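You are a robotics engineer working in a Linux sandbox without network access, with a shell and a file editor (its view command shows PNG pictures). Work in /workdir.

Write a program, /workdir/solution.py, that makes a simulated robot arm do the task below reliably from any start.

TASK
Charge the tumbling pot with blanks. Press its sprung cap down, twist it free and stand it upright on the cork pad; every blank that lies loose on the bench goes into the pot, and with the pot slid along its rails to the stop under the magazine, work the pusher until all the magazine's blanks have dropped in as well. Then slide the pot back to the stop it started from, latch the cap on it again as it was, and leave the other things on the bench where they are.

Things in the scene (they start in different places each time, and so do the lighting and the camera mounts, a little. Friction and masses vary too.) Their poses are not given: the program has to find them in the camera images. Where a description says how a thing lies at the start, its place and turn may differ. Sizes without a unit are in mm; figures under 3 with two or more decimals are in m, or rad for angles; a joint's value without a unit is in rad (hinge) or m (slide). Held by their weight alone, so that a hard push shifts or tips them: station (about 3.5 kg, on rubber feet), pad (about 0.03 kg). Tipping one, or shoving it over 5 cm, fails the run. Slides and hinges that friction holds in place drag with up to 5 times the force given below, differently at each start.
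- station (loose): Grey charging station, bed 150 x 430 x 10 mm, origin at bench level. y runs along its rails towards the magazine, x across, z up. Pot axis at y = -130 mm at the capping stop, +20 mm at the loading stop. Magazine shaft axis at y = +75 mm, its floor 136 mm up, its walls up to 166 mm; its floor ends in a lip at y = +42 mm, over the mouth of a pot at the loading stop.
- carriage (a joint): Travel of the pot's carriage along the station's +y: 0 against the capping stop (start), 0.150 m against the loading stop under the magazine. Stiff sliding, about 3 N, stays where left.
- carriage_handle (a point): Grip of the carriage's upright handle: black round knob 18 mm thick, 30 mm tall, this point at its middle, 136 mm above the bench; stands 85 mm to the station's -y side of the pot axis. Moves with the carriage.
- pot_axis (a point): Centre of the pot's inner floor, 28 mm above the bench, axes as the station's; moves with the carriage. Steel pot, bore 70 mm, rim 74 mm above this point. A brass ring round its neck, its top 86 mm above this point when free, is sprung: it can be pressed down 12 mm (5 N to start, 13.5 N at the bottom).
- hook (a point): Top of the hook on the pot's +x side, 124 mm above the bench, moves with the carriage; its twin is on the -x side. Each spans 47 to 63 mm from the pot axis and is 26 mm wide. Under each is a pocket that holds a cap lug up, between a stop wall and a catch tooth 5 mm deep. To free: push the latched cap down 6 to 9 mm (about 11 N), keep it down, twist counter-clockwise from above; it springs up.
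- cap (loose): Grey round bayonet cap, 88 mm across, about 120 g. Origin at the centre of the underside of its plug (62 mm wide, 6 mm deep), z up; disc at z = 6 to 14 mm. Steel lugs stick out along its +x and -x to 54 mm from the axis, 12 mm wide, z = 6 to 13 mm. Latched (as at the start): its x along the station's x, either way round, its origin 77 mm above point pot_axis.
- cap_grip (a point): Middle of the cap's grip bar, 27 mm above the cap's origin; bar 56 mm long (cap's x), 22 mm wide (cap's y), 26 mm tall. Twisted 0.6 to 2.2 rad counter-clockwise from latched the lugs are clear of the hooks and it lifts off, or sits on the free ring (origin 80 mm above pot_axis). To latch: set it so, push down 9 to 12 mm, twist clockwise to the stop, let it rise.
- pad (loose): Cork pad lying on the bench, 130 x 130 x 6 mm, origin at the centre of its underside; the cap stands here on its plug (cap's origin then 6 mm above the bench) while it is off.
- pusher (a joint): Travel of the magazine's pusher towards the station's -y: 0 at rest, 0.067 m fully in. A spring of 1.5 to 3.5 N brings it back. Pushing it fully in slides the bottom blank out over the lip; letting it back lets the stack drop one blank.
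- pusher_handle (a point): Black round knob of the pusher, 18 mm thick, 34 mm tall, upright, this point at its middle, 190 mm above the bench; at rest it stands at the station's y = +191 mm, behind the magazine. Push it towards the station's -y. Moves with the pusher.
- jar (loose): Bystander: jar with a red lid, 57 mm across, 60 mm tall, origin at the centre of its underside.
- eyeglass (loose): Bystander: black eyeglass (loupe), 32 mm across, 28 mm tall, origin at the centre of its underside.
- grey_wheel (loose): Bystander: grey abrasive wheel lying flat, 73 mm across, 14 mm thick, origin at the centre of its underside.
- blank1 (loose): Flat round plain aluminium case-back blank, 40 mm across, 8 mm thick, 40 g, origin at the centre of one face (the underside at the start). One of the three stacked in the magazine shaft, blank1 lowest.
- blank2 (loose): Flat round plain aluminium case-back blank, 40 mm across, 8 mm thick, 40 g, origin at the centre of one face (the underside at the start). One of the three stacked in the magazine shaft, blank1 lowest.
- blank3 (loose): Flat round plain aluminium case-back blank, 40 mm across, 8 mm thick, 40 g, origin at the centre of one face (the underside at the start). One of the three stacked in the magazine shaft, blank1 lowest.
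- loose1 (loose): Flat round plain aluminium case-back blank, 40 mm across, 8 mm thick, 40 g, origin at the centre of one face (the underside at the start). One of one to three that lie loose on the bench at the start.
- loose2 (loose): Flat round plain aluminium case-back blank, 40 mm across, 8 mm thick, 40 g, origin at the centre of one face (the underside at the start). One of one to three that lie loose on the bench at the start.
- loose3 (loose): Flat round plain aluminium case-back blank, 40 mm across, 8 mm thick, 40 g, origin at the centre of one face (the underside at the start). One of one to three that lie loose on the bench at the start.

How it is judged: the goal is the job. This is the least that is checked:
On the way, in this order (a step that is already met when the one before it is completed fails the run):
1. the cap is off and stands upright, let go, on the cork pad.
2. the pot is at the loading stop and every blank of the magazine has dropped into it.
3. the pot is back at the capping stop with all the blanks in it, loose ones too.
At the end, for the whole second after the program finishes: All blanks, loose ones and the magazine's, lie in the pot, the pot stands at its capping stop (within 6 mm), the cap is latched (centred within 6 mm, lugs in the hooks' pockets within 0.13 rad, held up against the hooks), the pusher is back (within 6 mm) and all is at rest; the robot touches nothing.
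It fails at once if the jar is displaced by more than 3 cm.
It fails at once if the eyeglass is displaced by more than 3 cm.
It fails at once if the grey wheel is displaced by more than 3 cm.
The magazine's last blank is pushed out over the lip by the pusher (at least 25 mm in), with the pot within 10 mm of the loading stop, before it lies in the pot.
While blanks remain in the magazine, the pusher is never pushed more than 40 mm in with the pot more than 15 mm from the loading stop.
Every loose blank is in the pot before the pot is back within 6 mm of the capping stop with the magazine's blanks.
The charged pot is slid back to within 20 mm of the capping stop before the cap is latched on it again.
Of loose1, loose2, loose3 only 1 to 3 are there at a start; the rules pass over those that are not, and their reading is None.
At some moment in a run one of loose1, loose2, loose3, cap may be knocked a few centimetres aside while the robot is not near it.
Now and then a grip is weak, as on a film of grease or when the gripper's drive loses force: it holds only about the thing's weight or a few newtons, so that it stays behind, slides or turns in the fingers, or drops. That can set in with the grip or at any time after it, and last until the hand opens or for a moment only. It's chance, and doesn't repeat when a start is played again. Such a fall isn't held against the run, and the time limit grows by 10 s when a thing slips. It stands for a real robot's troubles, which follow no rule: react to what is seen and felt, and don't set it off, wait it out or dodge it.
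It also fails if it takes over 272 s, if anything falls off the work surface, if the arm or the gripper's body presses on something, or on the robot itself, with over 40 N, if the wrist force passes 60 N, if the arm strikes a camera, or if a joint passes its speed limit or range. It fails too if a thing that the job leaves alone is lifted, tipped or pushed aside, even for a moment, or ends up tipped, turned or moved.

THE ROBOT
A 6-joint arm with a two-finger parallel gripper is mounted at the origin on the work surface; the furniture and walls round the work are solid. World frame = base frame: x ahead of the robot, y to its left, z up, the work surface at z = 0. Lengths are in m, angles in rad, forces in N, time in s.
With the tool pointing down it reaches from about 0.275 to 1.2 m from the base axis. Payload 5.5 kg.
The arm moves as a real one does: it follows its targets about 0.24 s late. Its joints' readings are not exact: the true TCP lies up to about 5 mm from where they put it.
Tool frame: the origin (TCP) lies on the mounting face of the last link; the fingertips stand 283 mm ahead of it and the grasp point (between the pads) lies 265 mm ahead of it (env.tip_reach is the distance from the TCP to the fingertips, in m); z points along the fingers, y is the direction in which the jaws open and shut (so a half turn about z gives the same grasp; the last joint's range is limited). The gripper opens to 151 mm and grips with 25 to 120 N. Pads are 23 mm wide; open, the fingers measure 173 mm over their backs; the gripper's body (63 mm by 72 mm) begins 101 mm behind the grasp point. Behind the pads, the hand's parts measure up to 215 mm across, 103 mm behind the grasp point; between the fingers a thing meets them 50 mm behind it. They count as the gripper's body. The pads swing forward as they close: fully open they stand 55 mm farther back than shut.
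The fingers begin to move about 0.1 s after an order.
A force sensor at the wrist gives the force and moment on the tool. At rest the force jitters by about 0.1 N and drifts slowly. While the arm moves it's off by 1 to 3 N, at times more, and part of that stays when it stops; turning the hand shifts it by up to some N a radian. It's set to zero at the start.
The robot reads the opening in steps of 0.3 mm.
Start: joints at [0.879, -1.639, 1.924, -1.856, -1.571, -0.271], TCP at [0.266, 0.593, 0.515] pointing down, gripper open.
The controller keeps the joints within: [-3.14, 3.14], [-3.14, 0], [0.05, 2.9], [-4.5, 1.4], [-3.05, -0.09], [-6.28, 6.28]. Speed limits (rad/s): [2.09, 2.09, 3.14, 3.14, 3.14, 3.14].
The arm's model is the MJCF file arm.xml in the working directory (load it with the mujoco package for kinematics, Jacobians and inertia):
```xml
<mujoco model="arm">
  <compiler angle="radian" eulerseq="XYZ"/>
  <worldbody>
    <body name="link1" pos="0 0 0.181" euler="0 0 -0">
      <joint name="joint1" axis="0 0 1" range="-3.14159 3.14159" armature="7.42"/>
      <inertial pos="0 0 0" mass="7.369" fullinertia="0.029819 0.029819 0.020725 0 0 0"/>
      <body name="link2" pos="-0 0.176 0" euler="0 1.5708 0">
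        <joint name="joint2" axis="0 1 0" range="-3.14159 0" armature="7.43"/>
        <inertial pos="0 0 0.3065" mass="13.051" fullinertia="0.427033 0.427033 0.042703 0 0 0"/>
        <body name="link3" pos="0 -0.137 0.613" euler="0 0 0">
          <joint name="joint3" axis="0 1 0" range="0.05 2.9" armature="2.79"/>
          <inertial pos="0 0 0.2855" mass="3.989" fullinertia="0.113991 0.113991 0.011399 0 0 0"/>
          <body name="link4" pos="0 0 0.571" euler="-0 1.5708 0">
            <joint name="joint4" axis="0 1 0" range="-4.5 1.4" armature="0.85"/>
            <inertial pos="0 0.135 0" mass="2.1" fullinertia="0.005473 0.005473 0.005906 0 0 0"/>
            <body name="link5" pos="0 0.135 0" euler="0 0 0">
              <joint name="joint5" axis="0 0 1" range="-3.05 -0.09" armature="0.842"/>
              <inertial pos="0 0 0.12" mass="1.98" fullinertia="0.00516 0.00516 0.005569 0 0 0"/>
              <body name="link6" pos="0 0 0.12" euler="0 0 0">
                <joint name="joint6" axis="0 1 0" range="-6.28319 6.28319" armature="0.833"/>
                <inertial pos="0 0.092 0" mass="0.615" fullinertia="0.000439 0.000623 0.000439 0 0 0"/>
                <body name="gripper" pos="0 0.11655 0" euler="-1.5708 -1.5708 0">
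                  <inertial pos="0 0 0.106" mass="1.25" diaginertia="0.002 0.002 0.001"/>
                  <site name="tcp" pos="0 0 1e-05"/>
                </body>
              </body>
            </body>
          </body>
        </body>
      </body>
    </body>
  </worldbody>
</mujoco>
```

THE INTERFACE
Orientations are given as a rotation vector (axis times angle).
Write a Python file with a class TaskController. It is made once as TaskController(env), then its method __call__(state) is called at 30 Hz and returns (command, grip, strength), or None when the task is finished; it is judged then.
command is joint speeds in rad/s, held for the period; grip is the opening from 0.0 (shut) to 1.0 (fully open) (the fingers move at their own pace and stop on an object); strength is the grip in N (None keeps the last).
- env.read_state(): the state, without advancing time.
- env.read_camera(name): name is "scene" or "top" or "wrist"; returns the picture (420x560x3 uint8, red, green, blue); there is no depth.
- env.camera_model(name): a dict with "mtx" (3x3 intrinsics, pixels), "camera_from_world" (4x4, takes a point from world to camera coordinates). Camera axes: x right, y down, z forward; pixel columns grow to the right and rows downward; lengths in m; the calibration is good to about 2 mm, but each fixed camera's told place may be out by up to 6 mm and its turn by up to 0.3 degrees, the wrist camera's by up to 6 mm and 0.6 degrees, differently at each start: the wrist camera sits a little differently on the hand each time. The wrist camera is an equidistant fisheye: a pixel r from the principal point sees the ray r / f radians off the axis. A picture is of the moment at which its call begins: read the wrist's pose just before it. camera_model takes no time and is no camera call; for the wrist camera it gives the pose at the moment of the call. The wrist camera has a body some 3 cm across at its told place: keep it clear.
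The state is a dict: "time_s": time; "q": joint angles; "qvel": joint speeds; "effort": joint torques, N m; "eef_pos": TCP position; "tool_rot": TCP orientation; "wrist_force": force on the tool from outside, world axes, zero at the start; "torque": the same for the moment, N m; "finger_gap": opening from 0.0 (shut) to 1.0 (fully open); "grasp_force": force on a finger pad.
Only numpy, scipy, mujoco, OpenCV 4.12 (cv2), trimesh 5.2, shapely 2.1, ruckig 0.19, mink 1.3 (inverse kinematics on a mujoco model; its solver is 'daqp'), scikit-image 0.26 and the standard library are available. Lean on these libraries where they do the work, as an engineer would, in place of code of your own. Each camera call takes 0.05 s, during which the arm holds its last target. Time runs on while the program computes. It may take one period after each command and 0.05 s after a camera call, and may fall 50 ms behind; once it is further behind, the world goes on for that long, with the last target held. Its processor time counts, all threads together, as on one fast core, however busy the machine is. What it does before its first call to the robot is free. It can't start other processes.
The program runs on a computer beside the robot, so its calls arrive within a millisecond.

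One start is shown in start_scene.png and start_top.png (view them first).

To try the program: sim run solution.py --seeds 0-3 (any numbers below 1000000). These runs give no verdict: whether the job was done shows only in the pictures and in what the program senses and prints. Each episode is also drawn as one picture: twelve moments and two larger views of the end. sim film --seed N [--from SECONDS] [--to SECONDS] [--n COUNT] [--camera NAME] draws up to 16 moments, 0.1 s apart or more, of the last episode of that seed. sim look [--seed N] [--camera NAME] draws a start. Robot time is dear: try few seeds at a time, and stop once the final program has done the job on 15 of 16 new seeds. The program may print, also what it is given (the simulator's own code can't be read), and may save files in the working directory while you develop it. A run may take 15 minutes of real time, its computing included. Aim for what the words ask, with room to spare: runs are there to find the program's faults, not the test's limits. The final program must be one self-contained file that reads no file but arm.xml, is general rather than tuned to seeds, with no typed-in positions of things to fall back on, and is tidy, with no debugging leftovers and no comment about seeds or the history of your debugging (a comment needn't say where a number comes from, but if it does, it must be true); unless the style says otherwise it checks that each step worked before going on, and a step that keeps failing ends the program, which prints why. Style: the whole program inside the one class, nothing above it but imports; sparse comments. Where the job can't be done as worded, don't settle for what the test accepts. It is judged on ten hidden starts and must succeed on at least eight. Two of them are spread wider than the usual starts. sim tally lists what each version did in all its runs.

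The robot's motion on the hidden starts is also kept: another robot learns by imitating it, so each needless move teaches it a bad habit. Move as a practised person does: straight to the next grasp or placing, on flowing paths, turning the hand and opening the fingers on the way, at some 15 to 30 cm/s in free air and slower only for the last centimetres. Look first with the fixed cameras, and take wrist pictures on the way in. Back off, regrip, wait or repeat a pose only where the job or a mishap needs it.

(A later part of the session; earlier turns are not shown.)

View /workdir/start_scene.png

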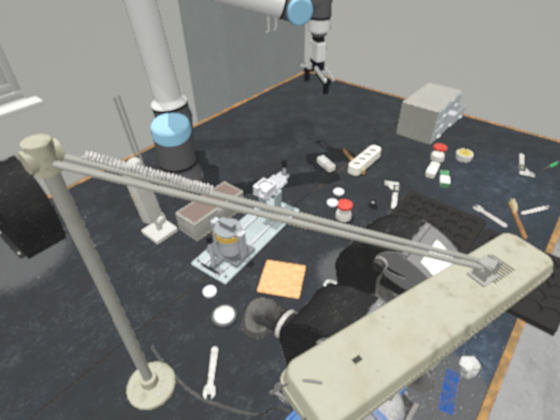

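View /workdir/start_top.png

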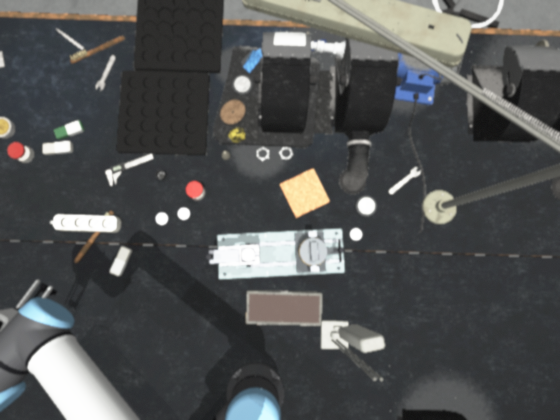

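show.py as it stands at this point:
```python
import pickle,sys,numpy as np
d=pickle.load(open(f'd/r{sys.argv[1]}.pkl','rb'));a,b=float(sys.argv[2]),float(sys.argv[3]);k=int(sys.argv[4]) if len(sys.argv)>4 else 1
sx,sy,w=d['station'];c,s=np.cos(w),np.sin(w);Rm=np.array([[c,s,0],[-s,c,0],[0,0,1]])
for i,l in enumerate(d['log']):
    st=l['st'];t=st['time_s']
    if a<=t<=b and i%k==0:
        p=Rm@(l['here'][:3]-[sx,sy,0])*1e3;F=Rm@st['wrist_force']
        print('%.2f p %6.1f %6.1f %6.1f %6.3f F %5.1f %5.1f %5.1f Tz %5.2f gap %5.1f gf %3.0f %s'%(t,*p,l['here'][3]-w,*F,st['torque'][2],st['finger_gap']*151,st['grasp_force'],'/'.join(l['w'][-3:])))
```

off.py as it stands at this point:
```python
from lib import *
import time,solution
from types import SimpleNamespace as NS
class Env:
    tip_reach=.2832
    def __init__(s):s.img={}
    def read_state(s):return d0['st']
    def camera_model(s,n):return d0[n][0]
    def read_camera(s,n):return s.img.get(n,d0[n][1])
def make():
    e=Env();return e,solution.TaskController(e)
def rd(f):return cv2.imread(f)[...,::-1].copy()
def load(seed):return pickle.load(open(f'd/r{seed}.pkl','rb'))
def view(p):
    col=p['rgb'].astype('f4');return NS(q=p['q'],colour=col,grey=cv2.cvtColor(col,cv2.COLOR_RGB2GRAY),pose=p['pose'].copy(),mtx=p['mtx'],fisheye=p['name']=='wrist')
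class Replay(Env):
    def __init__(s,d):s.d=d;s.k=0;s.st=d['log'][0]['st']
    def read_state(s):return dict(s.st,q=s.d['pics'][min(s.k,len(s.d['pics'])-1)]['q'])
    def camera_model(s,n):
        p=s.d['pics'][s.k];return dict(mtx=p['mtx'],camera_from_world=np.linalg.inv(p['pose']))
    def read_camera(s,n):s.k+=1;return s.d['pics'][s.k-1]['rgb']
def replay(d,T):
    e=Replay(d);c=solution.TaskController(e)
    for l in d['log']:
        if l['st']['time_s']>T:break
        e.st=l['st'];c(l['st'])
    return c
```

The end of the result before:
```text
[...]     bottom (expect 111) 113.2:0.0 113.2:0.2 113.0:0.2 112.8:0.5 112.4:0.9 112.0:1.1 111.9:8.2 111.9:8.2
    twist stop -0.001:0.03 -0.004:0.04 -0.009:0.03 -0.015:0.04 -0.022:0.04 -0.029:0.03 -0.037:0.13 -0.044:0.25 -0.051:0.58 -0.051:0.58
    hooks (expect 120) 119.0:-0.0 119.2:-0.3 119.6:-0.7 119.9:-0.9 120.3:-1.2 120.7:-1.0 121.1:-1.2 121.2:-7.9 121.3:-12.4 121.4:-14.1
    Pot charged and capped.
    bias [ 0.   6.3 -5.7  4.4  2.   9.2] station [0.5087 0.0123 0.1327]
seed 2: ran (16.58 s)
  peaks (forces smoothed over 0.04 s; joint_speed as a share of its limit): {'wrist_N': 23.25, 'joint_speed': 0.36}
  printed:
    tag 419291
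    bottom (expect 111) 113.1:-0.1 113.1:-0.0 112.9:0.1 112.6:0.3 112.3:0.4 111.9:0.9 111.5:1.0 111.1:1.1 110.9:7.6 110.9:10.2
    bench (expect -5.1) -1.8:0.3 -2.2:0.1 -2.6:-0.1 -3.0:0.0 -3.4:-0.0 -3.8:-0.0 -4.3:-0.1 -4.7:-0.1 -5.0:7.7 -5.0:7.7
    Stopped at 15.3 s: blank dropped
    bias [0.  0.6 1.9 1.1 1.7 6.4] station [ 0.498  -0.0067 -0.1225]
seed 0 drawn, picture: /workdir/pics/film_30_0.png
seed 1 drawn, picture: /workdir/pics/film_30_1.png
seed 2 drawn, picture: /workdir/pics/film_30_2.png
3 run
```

```bash
cd /workdir; python - <<'E'
import pickle
for s in (0,1):
    d=pickle.load(open(f'd/r{s}.pkl','rb'));last=None;o=[]
    for l in d['log']:
        w=[x for x in l['w'] if x not in('follow','wait','settle','move','touch')][-1:]
        if w!=last:o.append('%.1f %s'%(l['st']['time_s'],w[0] if w else ''));last=w
    print(s,', '.join(o))
E
python show.py 2 12.6 15.4 3
```

View /workdir/pics/film_30_1.png

View /workdir/pics/film_30_2.png

```text
0 0.0 find_things, 3.0 grip, 4.3 press_cap, 5.2 feel, 7.2 unlatch, 8.2 park_cap, 10.3 release, 10.6 load_blank, 12.4 grip, 12.9 feel, 14.8 grip, 15.1 load_blank, 16.9 release, 17.0 load_blank, 19.3 grip, 19.8 feel, 21.8 grip, 22.0 load_blank, 24.8 release, 24.9 load_blank, 27.4 grip, 28.0 feel, 29.9 grip, 30.2 load_blank, 33.2 release, 33.4 grip, 35.0 shove, 36.7 feel, 38.4 release, 38.7 grip, 40.9 shove, 42.1 feel, 43.8 empty_magazine, 44.8 shove, 46.1 empty_magazine, 47.1 shove, 48.4 empty_magazine, 49.4 release, 49.8 grip, 52.0 shove, 53.5 feel, 55.0 release, 55.2 reach_cap, 56.8 grip, 58.0 seat_cap, 59.9 press_cap, 60.9 feel, 62.9 latch, 63.9 feel, 66.1 latch, 66.3 feel, 68.2 release, 68.4 latch, 69.4 
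1 0.0 find_things, 3.0 grip, 4.4 press_cap, 5.2 feel, 7.1 unlatch, 8.1 park_cap, 10.3 release, 10.5 load_blank, 11.9 grip, 12.5 feel, 14.3 grip, 14.6 load_blank, 17.1 release, 17.3 load_blank, 18.9 grip, 19.4 feel, 21.3 grip, 21.6 load_blank, 23.6 release, 23.7 load_blank, 26.3 grip, 26.8 feel, 28.6 grip, 28.9 load_blank, 31.9 release, 32.1 grip, 33.7 shove, 35.5 feel, 37.8 release, 38.0 grip, 40.2 shove, 41.5 feel, 43.8 empty_magazine, 44.8 shove, 46.1 empty_magazine, 47.1 shove, 48.4 empty_magazine, 49.5 release, 49.8 grip, 52.0 shove, 52.2 feel, 54.6 release, 54.9 grip, 56.1 shove, 57.7 feel, 60.0 release, 60.3 reach_cap, 61.9 grip, 63.0 seat_cap, 65.0 press_cap, 66.0 feel, 67.8 latch, 68.8 feel, 71.0 latch, 71.2 feel, 73.4 release, 73.6 latch, 74.5 
12.65 p  158.2 -351.4   19.2  0.755 F  -0.0  -0.7   0.2 Tz -0.01 gap  56.1 gf   0 load_blank/grip/follow
12.75 p  157.9 -350.3    9.9  0.755 F   0.6   0.0  -0.1 Tz -0.00 gap  56.1 gf   0 grip/feel/settle
12.85 p  157.8 -349.9    4.0  0.756 F  -0.4   0.4   0.2 Tz -0.01 gap  56.1 gf   0 grip/feel/settle
12.95 p  157.8 -349.7    0.6  0.756 F   0.1  -0.8  -0.2 Tz -0.00 gap  56.1 gf   0 grip/feel/settle
13.05 p  157.9 -349.7   -0.9  0.756 F   0.0  -0.2  -0.2 Tz -0.00 gap  56.1 gf   0 grip/feel/wait
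13.15 p  157.9 -349.6   -1.2  0.756 F   0.0  -0.4  -0.0 Tz  0.00 gap  56.1 gf   0 grip/feel/wait
13.25 p  157.9 -349.7   -1.1  0.756 F  -0.2  -0.3   0.1 Tz -0.00 gap  56.1 gf   0 load_blank/grip/feel
13.35 p  157.9 -349.7   -1.1  0.756 F  -0.1  -0.5  -0.1 Tz -0.01 gap  56.1 gf   0 load_blank/grip/feel
13.45 p  158.0 -349.7   -1.2  0.756 F  -0.3  -0.5   0.1 Tz -0.01 gap  56.1 gf   0 load_blank/grip/feel
13.55 p  158.0 -349.7   -1.5  0.756 F  -0.3  -0.4  -0.0 Tz -0.00 gap  56.1 gf   0 load_blank/grip/feel
13.65 p  157.9 -349.7   -2.0  0.756 F   0.0  -0.4   0.2 Tz -0.00 gap  56.1 gf   0 load_blank/grip/feel
13.75 p  157.9 -349.7   -2.6  0.756 F   0.0  -0.4  -0.2 Tz -0.00 gap  56.1 gf   0 load_blank/grip/feel
13.85 p  157.9 -349.7   -3.2  0.756 F   0.2  -0.6  -0.2 Tz -0.00 gap  56.1 gf   0 load_blank/grip/feel
13.95 p  157.9 -349.7   -3.8  0.756 F   0.1  -0.4  -0.1 Tz  0.00 gap  56.1 gf   0 load_blank/grip/feel
14.05 p  157.9 -349.7   -4.5  0.756 F   0.1  -0.3  -0.0 Tz -0.00 gap  56.1 gf   0 load_blank/grip/feel
14.15 p  158.0 -349.7   -5.0  0.756 F  -2.7   1.5   7.6 Tz -0.03 gap  56.1 gf   4 grip/feel/follow
14.25 p  158.1 -349.8   -5.0  0.756 F  -6.4   4.1  14.2 Tz -0.03 gap  56.1 gf   7 grip/feel/follow
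14.35 p  158.0 -349.7   -4.8  0.756 F   0.1  -0.4  -0.5 Tz -0.00 gap  56.1 gf   0 grip/feel/settle
14.45 p  157.9 -349.6   -3.6  0.756 F   0.0  -0.3  -0.1 Tz -0.00 gap  56.1 gf   0 grip/feel/settle
14.55 p  158.0 -349.7   -1.9  0.756 F  -0.3  -0.4  -0.1 Tz -0.01 gap  56.1 gf   0 grip/feel/settle
14.65 p  158.0 -349.7   -1.1  0.756 F   0.0  -0.2   0.3 Tz  0.01 gap  56.1 gf   0 grip/grip/wait
14.75 p  158.0 -349.7   -1.0  0.756 F   0.2  -0.3  -0.1 Tz -0.00 gap  52.2 gf   0 load_blank/grip/grip
14.85 p  158.0 -349.7   -0.8  0.756 F  -4.8   3.3  23.2 Tz  0.00 gap  37.1 gf  38 load_blank/grip/grip
14.95 p  158.4 -350.0   -0.5  0.756 F  -0.1   0.0   5.8 Tz -0.00 gap  36.8 gf  41 collect_blanks/load_blank/follow
15.05 p  158.2 -349.9   -0.4  0.756 F   0.2  -0.4  -0.1 Tz  0.00 gap  36.8 gf  40 collect_blanks/load_blank/follow
15.15 p  157.7 -349.5    2.2  0.755 F  -0.2  -0.0  -1.7 Tz -0.01 gap  39.6 gf   5 collect_blanks/load_blank/follow
15.25 p  157.2 -349.0   13.1  0.754 F  -1.4  -0.3  -2.2 Tz -0.00 gap  36.8 gf   0 collect_blanks/load_blank/follow
```

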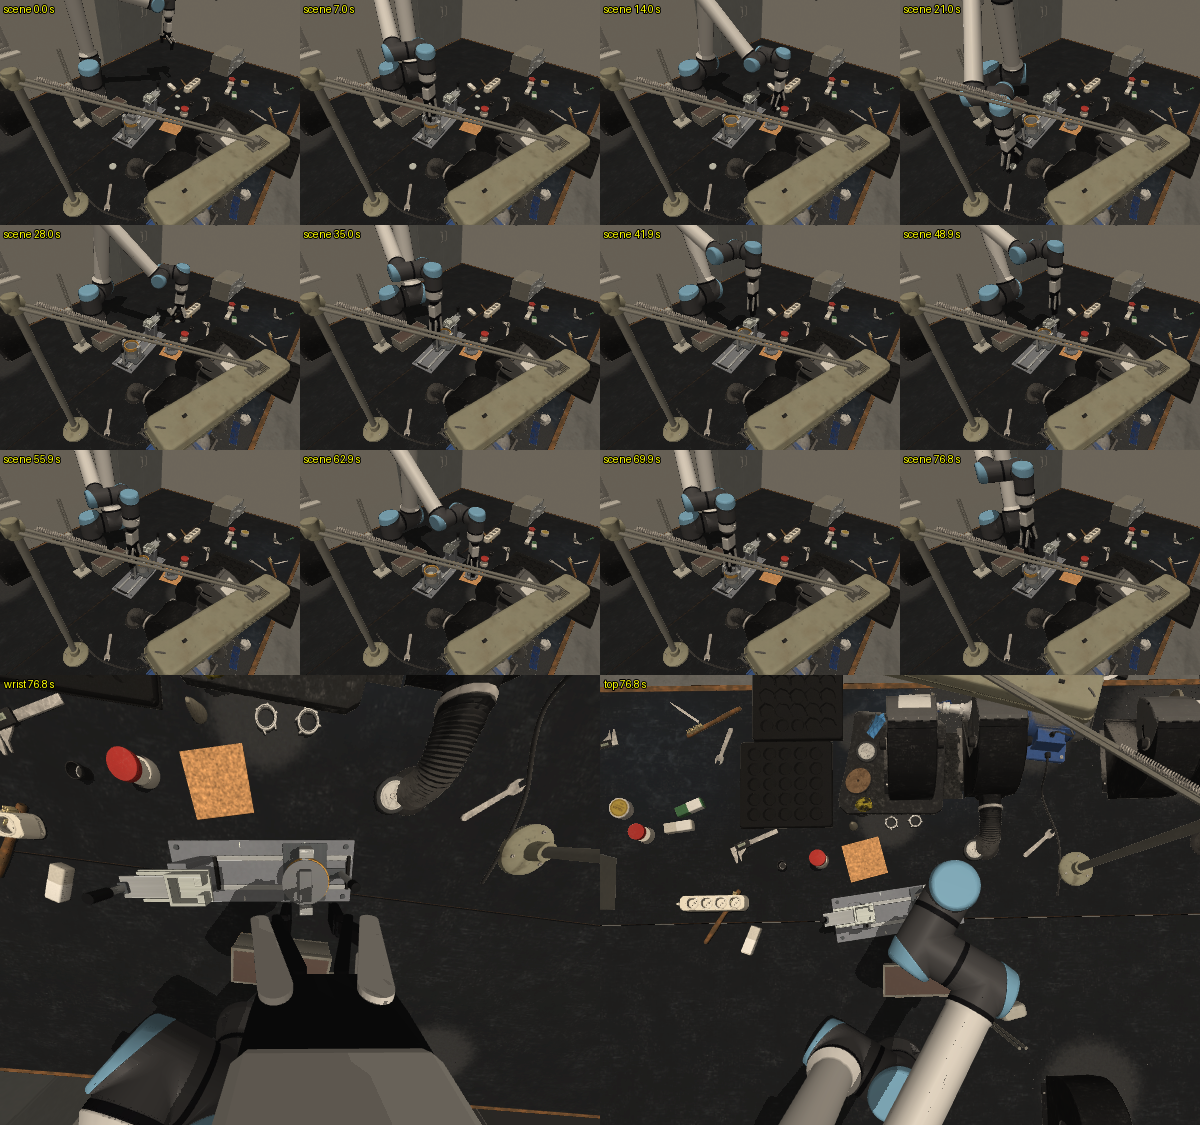

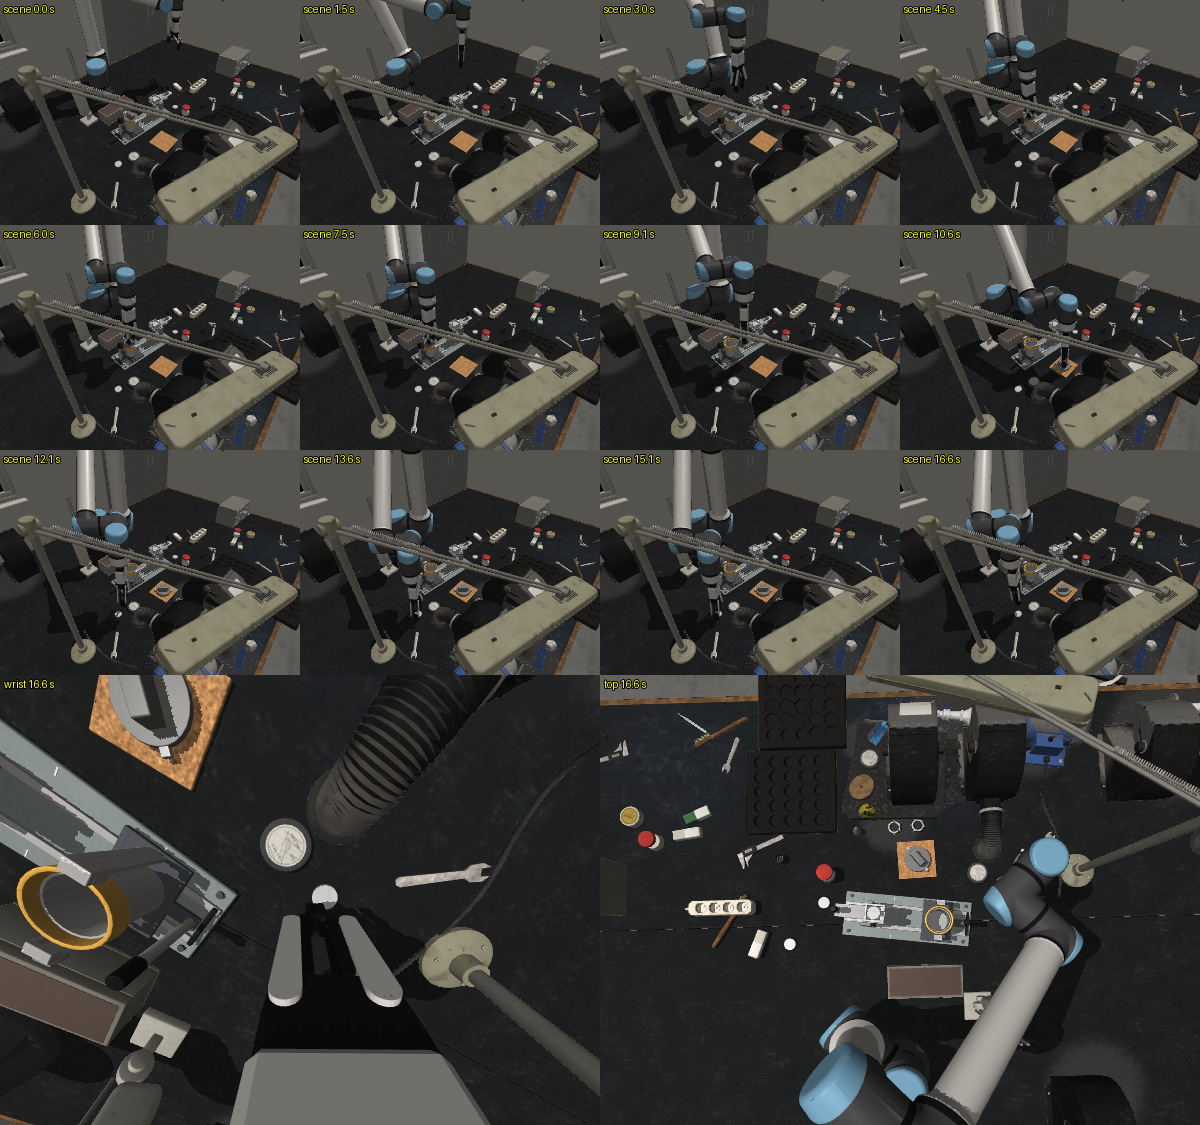

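```bash
cd /workdir; python show.py 1 33.3 37.3 4|cut -c1-80; echo; python show.py 1 39.9 41.6 3|cut -c1-80;echo; python show.py 1 51.5 53 2|cut -c1-80; echo;  python show.py 1 56 57.8 4|cut -c1-80; echo; python show.py 0 35 36.8 5|cut -c1-80; python - <<'E'
from off import *
rows=[]
for s in(0,1):
    d=load(s);P=[p for p in d['pics'] if p['by']=='empty_magazine']
    im=[cv2.resize(p['rgb'][130:300,240:560,::-1],None,fx=1.7,fy=1.7,interpolation=2) for p in P]
    rows+=[np.hstack(im[0::2]),np.hstack(im[1::2])]
    P=[p for p in d['pics'] if p['by'] in('reach_cap','seat_cap')]
    rows.append(np.hstack([cv2.resize(p['rgb'][110:280,140:460,::-1],None,fx=1.7,fy=1.7,interpolation=2) for p in P[:3]]))
cv2.imwrite('m.png',np.vstack(rows))
E
```

View /workdir/m.png

```text
33.35 p   -0.0 -215.1  127.1  0.000 F  -1.8   0.0  -0.3 Tz -0.01 gap  44.2 gf   
33.48 p   -0.0 -215.0  125.8  0.000 F  -1.7  -0.1  -0.1 Tz -0.01 gap  40.3 gf   
33.62 p    0.0 -215.0  125.9  0.000 F  -1.8  -0.0   0.0 Tz -0.01 gap  18.9 gf   
33.75 p    0.1 -215.0  126.2  0.000 F  -4.2   2.4   5.8 Tz -0.01 gap  15.4 gf  4
33.88 p    0.1 -214.6  126.3 -0.000 F  -3.2  -8.9  -0.4 Tz -0.01 gap  15.4 gf  4
34.02 p    0.1 -207.6  126.4 -0.001 F  -2.9 -15.1  -4.0 Tz  0.00 gap  15.4 gf  4
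34.15 p    0.2 -189.5  126.4 -0.001 F  -5.6 -13.1  -1.5 Tz  0.00 gap  15.4 gf  4
34.28 p    0.2 -168.2  126.5 -0.001 F  -7.7 -12.9   0.5 Tz -0.00 gap  15.4 gf  4
34.42 p    0.3 -146.8  126.5 -0.001 F  -7.9 -12.5   0.6 Tz -0.00 gap  15.4 gf  4
34.55 p    0.3 -125.4  126.6 -0.001 F  -7.5 -12.3   4.1 Tz -0.00 gap  15.4 gf  4
34.68 p    0.4 -104.5  126.6 -0.001 F  -8.6 -12.8   5.6 Tz -0.02 gap  15.4 gf  4
34.82 p    0.4  -86.6  126.7 -0.000 F  -8.2 -11.3   5.8 Tz -0.01 gap  15.4 gf  4
34.95 p    0.4  -74.6  126.7 -0.000 F  -6.4 -11.2   5.6 Tz -0.02 gap  15.4 gf  4
35.08 p    0.3  -68.6  126.7 -0.000 F  -5.0 -11.1   5.1 Tz -0.01 gap  15.4 gf  4
35.22 p    0.3  -66.5  126.7 -0.000 F  -5.0 -11.0   5.1 Tz  0.01 gap  15.4 gf  4
35.35 p    0.3  -66.1  126.7 -0.000 F  -4.7 -11.1   4.9 Tz  0.01 gap  15.4 gf  4
35.48 p    0.3  -66.2  126.7 -0.000 F  -4.8 -10.5   5.4 Tz -0.00 gap  15.4 gf  4
35.62 p    0.3  -66.2  126.7 -0.000 F  -4.9 -10.4   5.5 Tz  0.00 gap  15.4 gf  4
35.75 p    0.3  -66.2  126.7 -0.000 F  -5.0 -10.5   5.5 Tz -0.01 gap  15.4 gf  4
35.88 p    0.3  -66.2  126.7 -0.000 F  -4.9 -10.4   5.5 Tz -0.01 gap  15.4 gf  4
36.02 p    0.3  -66.2  126.7 -0.000 F  -5.0 -10.4   5.5 Tz -0.01 gap  15.4 gf  4
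36.15 p    0.3  -66.2  126.7 -0.000 F  -5.0 -10.5   5.5 Tz -0.01 gap  15.4 gf  4
36.28 p    0.3  -66.2  126.7 -0.000 F  -5.0 -10.6   5.4 Tz -0.00 gap  15.4 gf  4
36.42 p    0.3  -66.0  126.7 -0.000 F  -4.7 -11.5   5.0 Tz  0.00 gap  15.4 gf  4
36.55 p    0.3  -65.4  126.7 -0.000 F  -4.8 -11.2   4.8 Tz  0.01 gap  15.4 gf  4
36.68 p    0.3  -64.6  126.7 -0.000 F  -4.8 -11.4   5.2 Tz -0.01 gap  15.4 gf  4
36.82 p    0.3  -63.8  126.7 -0.000 F  -4.9 -11.4   4.7 Tz -0.00 gap  15.4 gf  4
36.95 p    0.3  -63.2  126.8 -0.000 F  -4.1 -14.9   2.9 Tz -0.00 gap  15.4 gf  4
37.08 p    0.4  -62.6  126.8 -0.000 F  -3.4 -14.2   2.8 Tz -0.01 gap  15.4 gf  4
37.22 p    0.4  -62.5  126.8 -0.001 F  -3.0 -13.9   2.3 Tz -0.01 gap  15.4 gf  4

39.95 p   -0.1  191.2  183.1 -0.000 F  -1.6  -0.4  -0.3 Tz -0.01 gap  44.2 gf   
40.05 p   -0.1  191.1  181.9 -0.000 F  -1.6  -0.2  -0.0 Tz -0.01 gap  40.3 gf   
40.15 p   -0.0  191.1  181.8  0.000 F  -1.8   3.7   1.7 Tz -0.00 gap  24.5 gf   
40.25 p    0.2  191.1  182.3  0.000 F  -4.8   1.8   6.9 Tz  0.01 gap  15.4 gf  3
40.35 p    0.2  191.1  182.3  0.000 F  -4.4   1.9   6.0 Tz -0.00 gap  15.4 gf  3
40.45 p    0.2  190.4  182.3  0.000 F  -4.1   2.9   5.6 Tz -0.00 gap  15.4 gf  3
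40.55 p    0.2  185.6  182.3  0.000 F  -4.6   4.3   5.5 Tz -0.01 gap  15.4 gf  4
40.65 p    0.2  174.5  182.3  0.000 F  -6.6   4.1   6.9 Tz -0.01 gap  15.4 gf  4
40.75 p    0.3  160.0  182.3  0.000 F  -7.4   4.4   8.7 Tz -0.00 gap  15.4 gf  4
40.85 p    0.3  146.6  182.3  0.000 F  -8.6   3.9   9.8 Tz  0.01 gap  15.4 gf  4
40.95 p    0.3  136.3  182.4  0.000 F  -7.0   3.2  10.1 Tz  0.00 gap  15.4 gf  4
41.05 p    0.3  129.7  182.4 -0.000 F  -5.5   4.5   8.8 Tz  0.01 gap  15.4 gf  4
41.15 p    0.3  126.8  182.4  0.000 F  -5.5  19.1  12.0 Tz  0.00 gap  15.4 gf  4
41.25 p    0.4  125.5  182.4  0.000 F  -2.5  15.6   8.6 Tz -0.01 gap  15.4 gf  4
41.35 p    0.4  125.1  182.4  0.000 F  -2.2  16.5   8.8 Tz -0.01 gap  15.4 gf  4
41.45 p    0.4  125.1  182.5  0.001 F  -2.3  16.0   8.6 Tz -0.01 gap  15.4 gf  4
41.55 p    0.4  125.1  182.4  0.001 F  -2.3  15.9   8.5 Tz -0.01 gap  15.4 gf  4

51.52 p    0.2  -65.5  136.8 -0.000 F  -1.5  -1.0   0.1 Tz -0.01 gap  44.2 gf   
51.58 p    0.1  -65.4  132.4 -0.000 F  -1.6   0.0  -0.1 Tz -0.01 gap  44.2 gf   
51.65 p   -0.0  -65.2  129.1 -0.000 F  -1.8   0.1  -0.0 Tz -0.01 gap  44.2 gf   
51.72 p   -0.1  -65.1  127.0  0.000 F  -1.6   0.3  -0.2 Tz -0.00 gap  44.2 gf   
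51.78 p   -0.1  -65.0  126.1 -0.000 F  -1.6   0.5   0.0 Tz -0.01 gap  44.2 gf   
51.85 p   -0.0  -65.0  125.8  0.000 F  -1.4  -0.0   0.3 Tz -0.01 gap  35.0 gf   
51.92 p    0.0  -65.3  125.9 -0.000 F  -5.4 -19.4   5.2 Tz -0.06 gap  24.5 gf   
51.98 p    0.4  -66.4  126.7 -0.000 F  -6.7  -0.4  13.4 Tz -0.03 gap  15.4 gf  3
52.05 p    0.4  -66.1  126.8 -0.000 F  -5.6  -8.0   8.8 Tz -0.04 gap  15.4 gf  3
52.12 p    0.4  -66.2  126.8 -0.000 F  -5.3  -8.1   8.2 Tz -0.05 gap  15.4 gf  3
52.18 p    0.4  -66.3  126.8 -0.000 F  -5.4  -4.4   9.9 Tz -0.04 gap  15.4 gf  3
52.25 p    0.4  -67.0  126.7 -0.000 F  -7.8  14.4  20.0 Tz -0.03 gap  15.4 gf  4
52.32 p    0.5  -70.1  126.7  0.000 F  -8.3  14.5  20.3 Tz -0.04 gap  15.4 gf  4
52.38 p    0.5  -76.7  126.7  0.001 F  -8.8  13.7  21.0 Tz -0.04 gap  15.4 gf  4
52.45 p    0.5  -84.4  126.7  0.001 F -10.4  11.5  20.2 Tz -0.03 gap  15.4 gf  4
52.52 p    0.5  -90.6  126.6  0.000 F  -9.3   9.6  19.5 Tz -0.02 gap  15.4 gf  4
52.58 p    0.4  -94.0  126.6  0.000 F  -9.1   9.4  18.8 Tz -0.02 gap  15.4 gf  4
52.65 p    0.4  -95.2  126.6  0.000 F  -8.1  10.3  18.9 Tz -0.03 gap  15.4 gf  4
52.72 p    0.4  -95.5  126.6  0.000 F  -7.8  11.3  18.7 Tz -0.03 gap  15.4 gf  4
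52.78 p    0.4  -95.5  126.6  0.000 F  -7.5  10.9  18.3 Tz -0.03 gap  15.4 gf  4
52.85 p    0.4  -95.5  126.6  0.000 F  -7.3  10.4  17.8 Tz -0.03 gap  15.4 gf  4
52.92 p    0.4  -95.4  126.6  0.000 F  -7.1  10.1  17.4 Tz -0.02 gap  15.4 gf  4
52.98 p    0.4  -95.4  126.6  0.000 F  -7.0   9.8  17.4 Tz -0.03 gap  15.4 gf  4

56.05 p   -0.0  -97.0  125.9  0.000 F  -1.7   0.2   0.2 Tz -0.01 gap  18.9 gf   
56.18 p    0.1  -97.3  126.2 -0.000 F  -4.6  -1.3   4.8 Tz -0.00 gap  15.4 gf  4
56.32 p    0.1  -97.7  126.2  0.000 F  -5.5   9.9  10.1 Tz  0.00 gap  15.4 gf  4
56.45 p    0.1 -104.8  126.1  0.001 F  -6.9  13.6  13.5 Tz -0.01 gap  15.4 gf  4
56.58 p    0.1 -122.7  126.0  0.001 F  -9.2  12.1  11.8 Tz  0.00 gap  15.4 gf  4
56.72 p    0.1 -143.9  126.0  0.000 F  -8.5  13.0  12.0 Tz  0.02 gap  15.4 gf  4
56.85 p    0.1 -165.3  125.9  0.000 F  -9.9  13.4  11.7 Tz  0.00 gap  15.4 gf  4
56.98 p    0.0 -185.2  125.9  0.000 F  -8.6  10.6  10.2 Tz  0.02 gap  15.4 gf  4
57.12 p   -0.0 -200.5  125.9  0.000 F  -7.2  10.2   9.3 Tz  0.01 gap  15.4 gf  4
57.25 p   -0.1 -209.4  125.8  0.000 F  -6.3  11.3   7.6 Tz -0.01 gap  15.4 gf  4
57.38 p   -0.1 -213.1  125.8  0.000 F  -5.4  10.9   8.6 Tz -0.01 gap  15.4 gf  4
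57.52 p   -0.1 -214.2  125.8  0.000 F  -5.1  11.5   8.2 Tz  0.00 gap  15.4 gf  4
57.65 p   -0.1 -214.2  125.8  0.000 F  -4.9  11.2   7.9 Tz -0.00 gap  15.4 gf  4
57.78 p   -0.1 -214.2  125.8  0.000 F  -4.6  10.8   7.5 Tz  0.00 gap  15.4 gf  4

35.05 p    0.1 -215.3  126.3 -0.000 F  -0.5  -3.6   5.3 Tz -0.04 gap  15.4 gf  4
35.22 p    0.1 -212.6  126.4 -0.000 F  -0.4 -12.1   1.8 Tz -0.02 gap  15.4 gf  4
35.38 p    0.2 -194.3  126.3 -0.001 F  -3.3 -10.9   4.5 Tz -0.03 gap  15.4 gf  4
35.55 p    0.3 -167.9  126.3 -0.000 F  -5.4 -11.5   7.2 Tz -0.04 gap  15.4 gf  4
35.72 p    0.3 -141.1  126.4 -0.000 F  -7.3  -9.9   8.0 Tz -0.04 gap  15.4 gf  4
35.88 p    0.4 -114.4  126.4 -0.000 F  -7.0 -10.7   9.6 Tz -0.05 gap  15.4 gf  4
36.05 p    0.3  -90.1  126.4 -0.000 F  -5.7  -8.9   9.7 Tz -0.04 gap  15.4 gf  4
36.22 p    0.3  -74.1  126.4 -0.000 F  -3.8  -9.4   7.0 Tz -0.05 gap  15.4 gf  4
36.38 p    0.2  -67.3  126.4 -0.000 F  -2.3  -9.2   5.7 Tz -0.04 gap  15.4 gf  4
36.55 p    0.2  -65.6  126.4 -0.000 F  -1.4  -9.2   5.7 Tz -0.03 gap  15.4 gf  4
36.72 p    0.2  -65.6  126.4 -0.000 F  -1.6  -8.8   5.7 Tz -0.03 gap  15.4 gf  4
```

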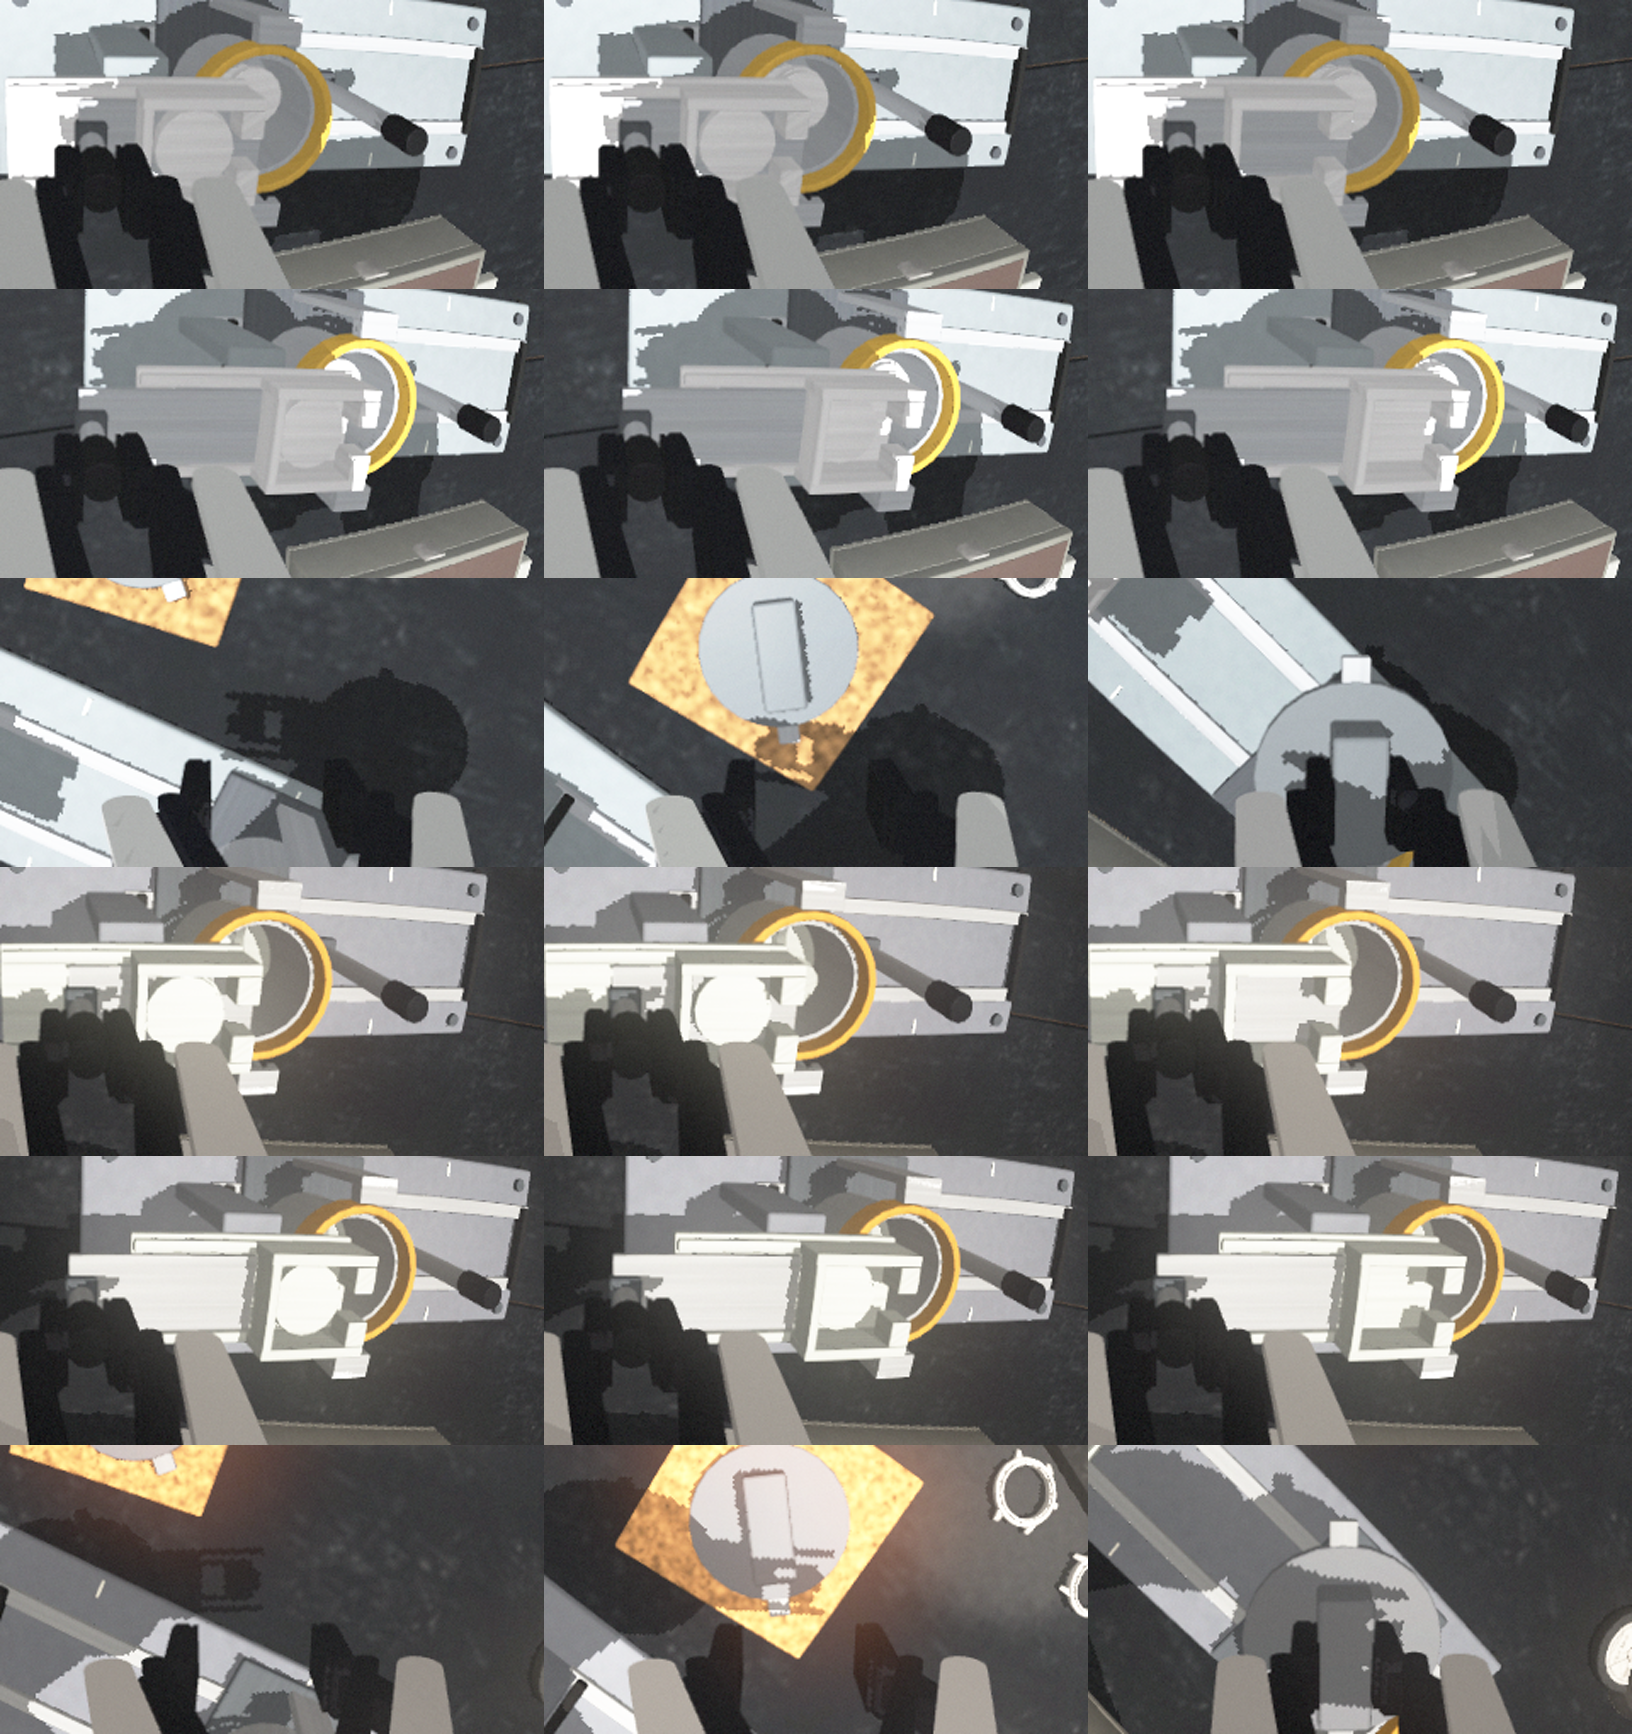

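```bash
cd /workdir; cat > t3.py <<'E'
from off import *
e,c=make();out=[]
for s in (0,1):
    d=load(s);c.station=d['station']
    for p in d['pics']:
        if p['by'] in('reach_cap','seat_cap') :
            v=view(p);T=c.tool(p['q']+p['bias']);tips=T[:3,3]+.2832*T[:3,2]
            near=p['cap'] if p['cap'] is not None else np.r_[tips-[0,0,.015],np.arctan2(T[1,0],T[0,0]),0]
            r=c.find_cap(v,near,.08 if p['cap'] is not None else .01);print(s,p['by'],None if r is None else (r-near)*1e3)
        if p['by'] =='find_things' and p['name']=='wrist' and p['t']>0:
            v=view(p);v.pose=c.tool(p['q']+d['bias'])@d['mount'];near=c.station_pose(-.13,.105);r=c.find_cap(v,near,.02);print(s,'latched',None if r is None else (r-near)*1e3)
d=load(0);c.station=d['station'];P=d['pics'];print([(i,p['by']) for i,p in enumerate(P)])
def flat(i,z,y0):
    p=P[i];v=view(p);v.pose=c.tool(p['q']+d['bias'])@d['mount']
    y,x=np.meshgrid(np.arange(-.1,.1,.0004),np.arange(-.08,.08,.0004));W=c.apply(c.frame(c.station),np.stack([x,y+y0,0*x+z],-1));im=c.sample(v.colour,c.project(v,W))[...,::-1].astype('u1').copy()
    for a in range(-90,100,10):u=int((a+100)/.4);im[::3,u]=(0,160,0);cv2.putText(im,str(a),(u,12),0,.3,(0,0,255))
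    for a in range(-70,80,10):u=int((a+80)/.4);im[u,::3]=(0,160,0);cv2.putText(im,str(a),(0,u),0,.3,(0,0,255))
    cv2.putText(im,f'{i} z={z} eye {(c.to_station(v.pose[:3,3])*1e3).round()}',(20,390),0,.5,(255,0,255));return im
cv2.imwrite('m.png',np.vstack([np.hstack([flat(11,.114,.02),flat(12,.114,.02),flat(15,.151,.075)]),np.hstack([flat(3,.024,-.13),flat(4,.024,-.13),flat(2,.024,-.13)]),np.hstack([flat(11,.016,-.15),flat(12,.016,-.15),flat(19,.016,0)])]))
E
python t3.py
```

View /workdir/m.png

```text
0 latched [   0.96    6.69    8.27 -745.12    0.  ]
0 latched [   0.33    3.58    3.19 -906.23    0.  ]
0 latched [  0.25   0.27   0.59 906.23   0.  ]
0 reach_cap [ 0.63  0.62 -5.1   0.   -0.3 ]
0 reach_cap [-0.57 -0.54  0.47  0.    0.  ]
0 seat_cap [-0.35 -0.09 -0.17  0.    0.  ]
1 latched [   0.34   -0.46    3.58 1127.75    0.  ]
1 latched [ 0.78 -7.51 -4.27  0.    0.  ]
1 latched [  -0.71   -2.     -1.99 -624.29    0.  ]
1 reach_cap [-0.01 -0.34 -3.37  0.   -0.25]
1 reach_cap [-0.35  0.01 -0.01  0.    0.  ]
1 seat_cap None
[(0, 'find_things'), (1, 'find_things'), (2, 'find_things'), (3, 'find_things'), (4, 'find_things'), (5, 'load_blank'), (6, 'load_blank'), (7, 'load_blank'), (8, 'load_blank'), (9, 'load_blank'), (10, 'load_blank'), (11, 'empty_magazine'), (12, 'empty_magazine'), (13, 'empty_magazine'), (14, 'empty_magazine'), (15, 'empty_magazine'), (16, 'empty_magazine'), (17, 'reach_cap'), (18, 'reach_cap'), (19, 'seat_cap'), (20, 'latch')]
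```

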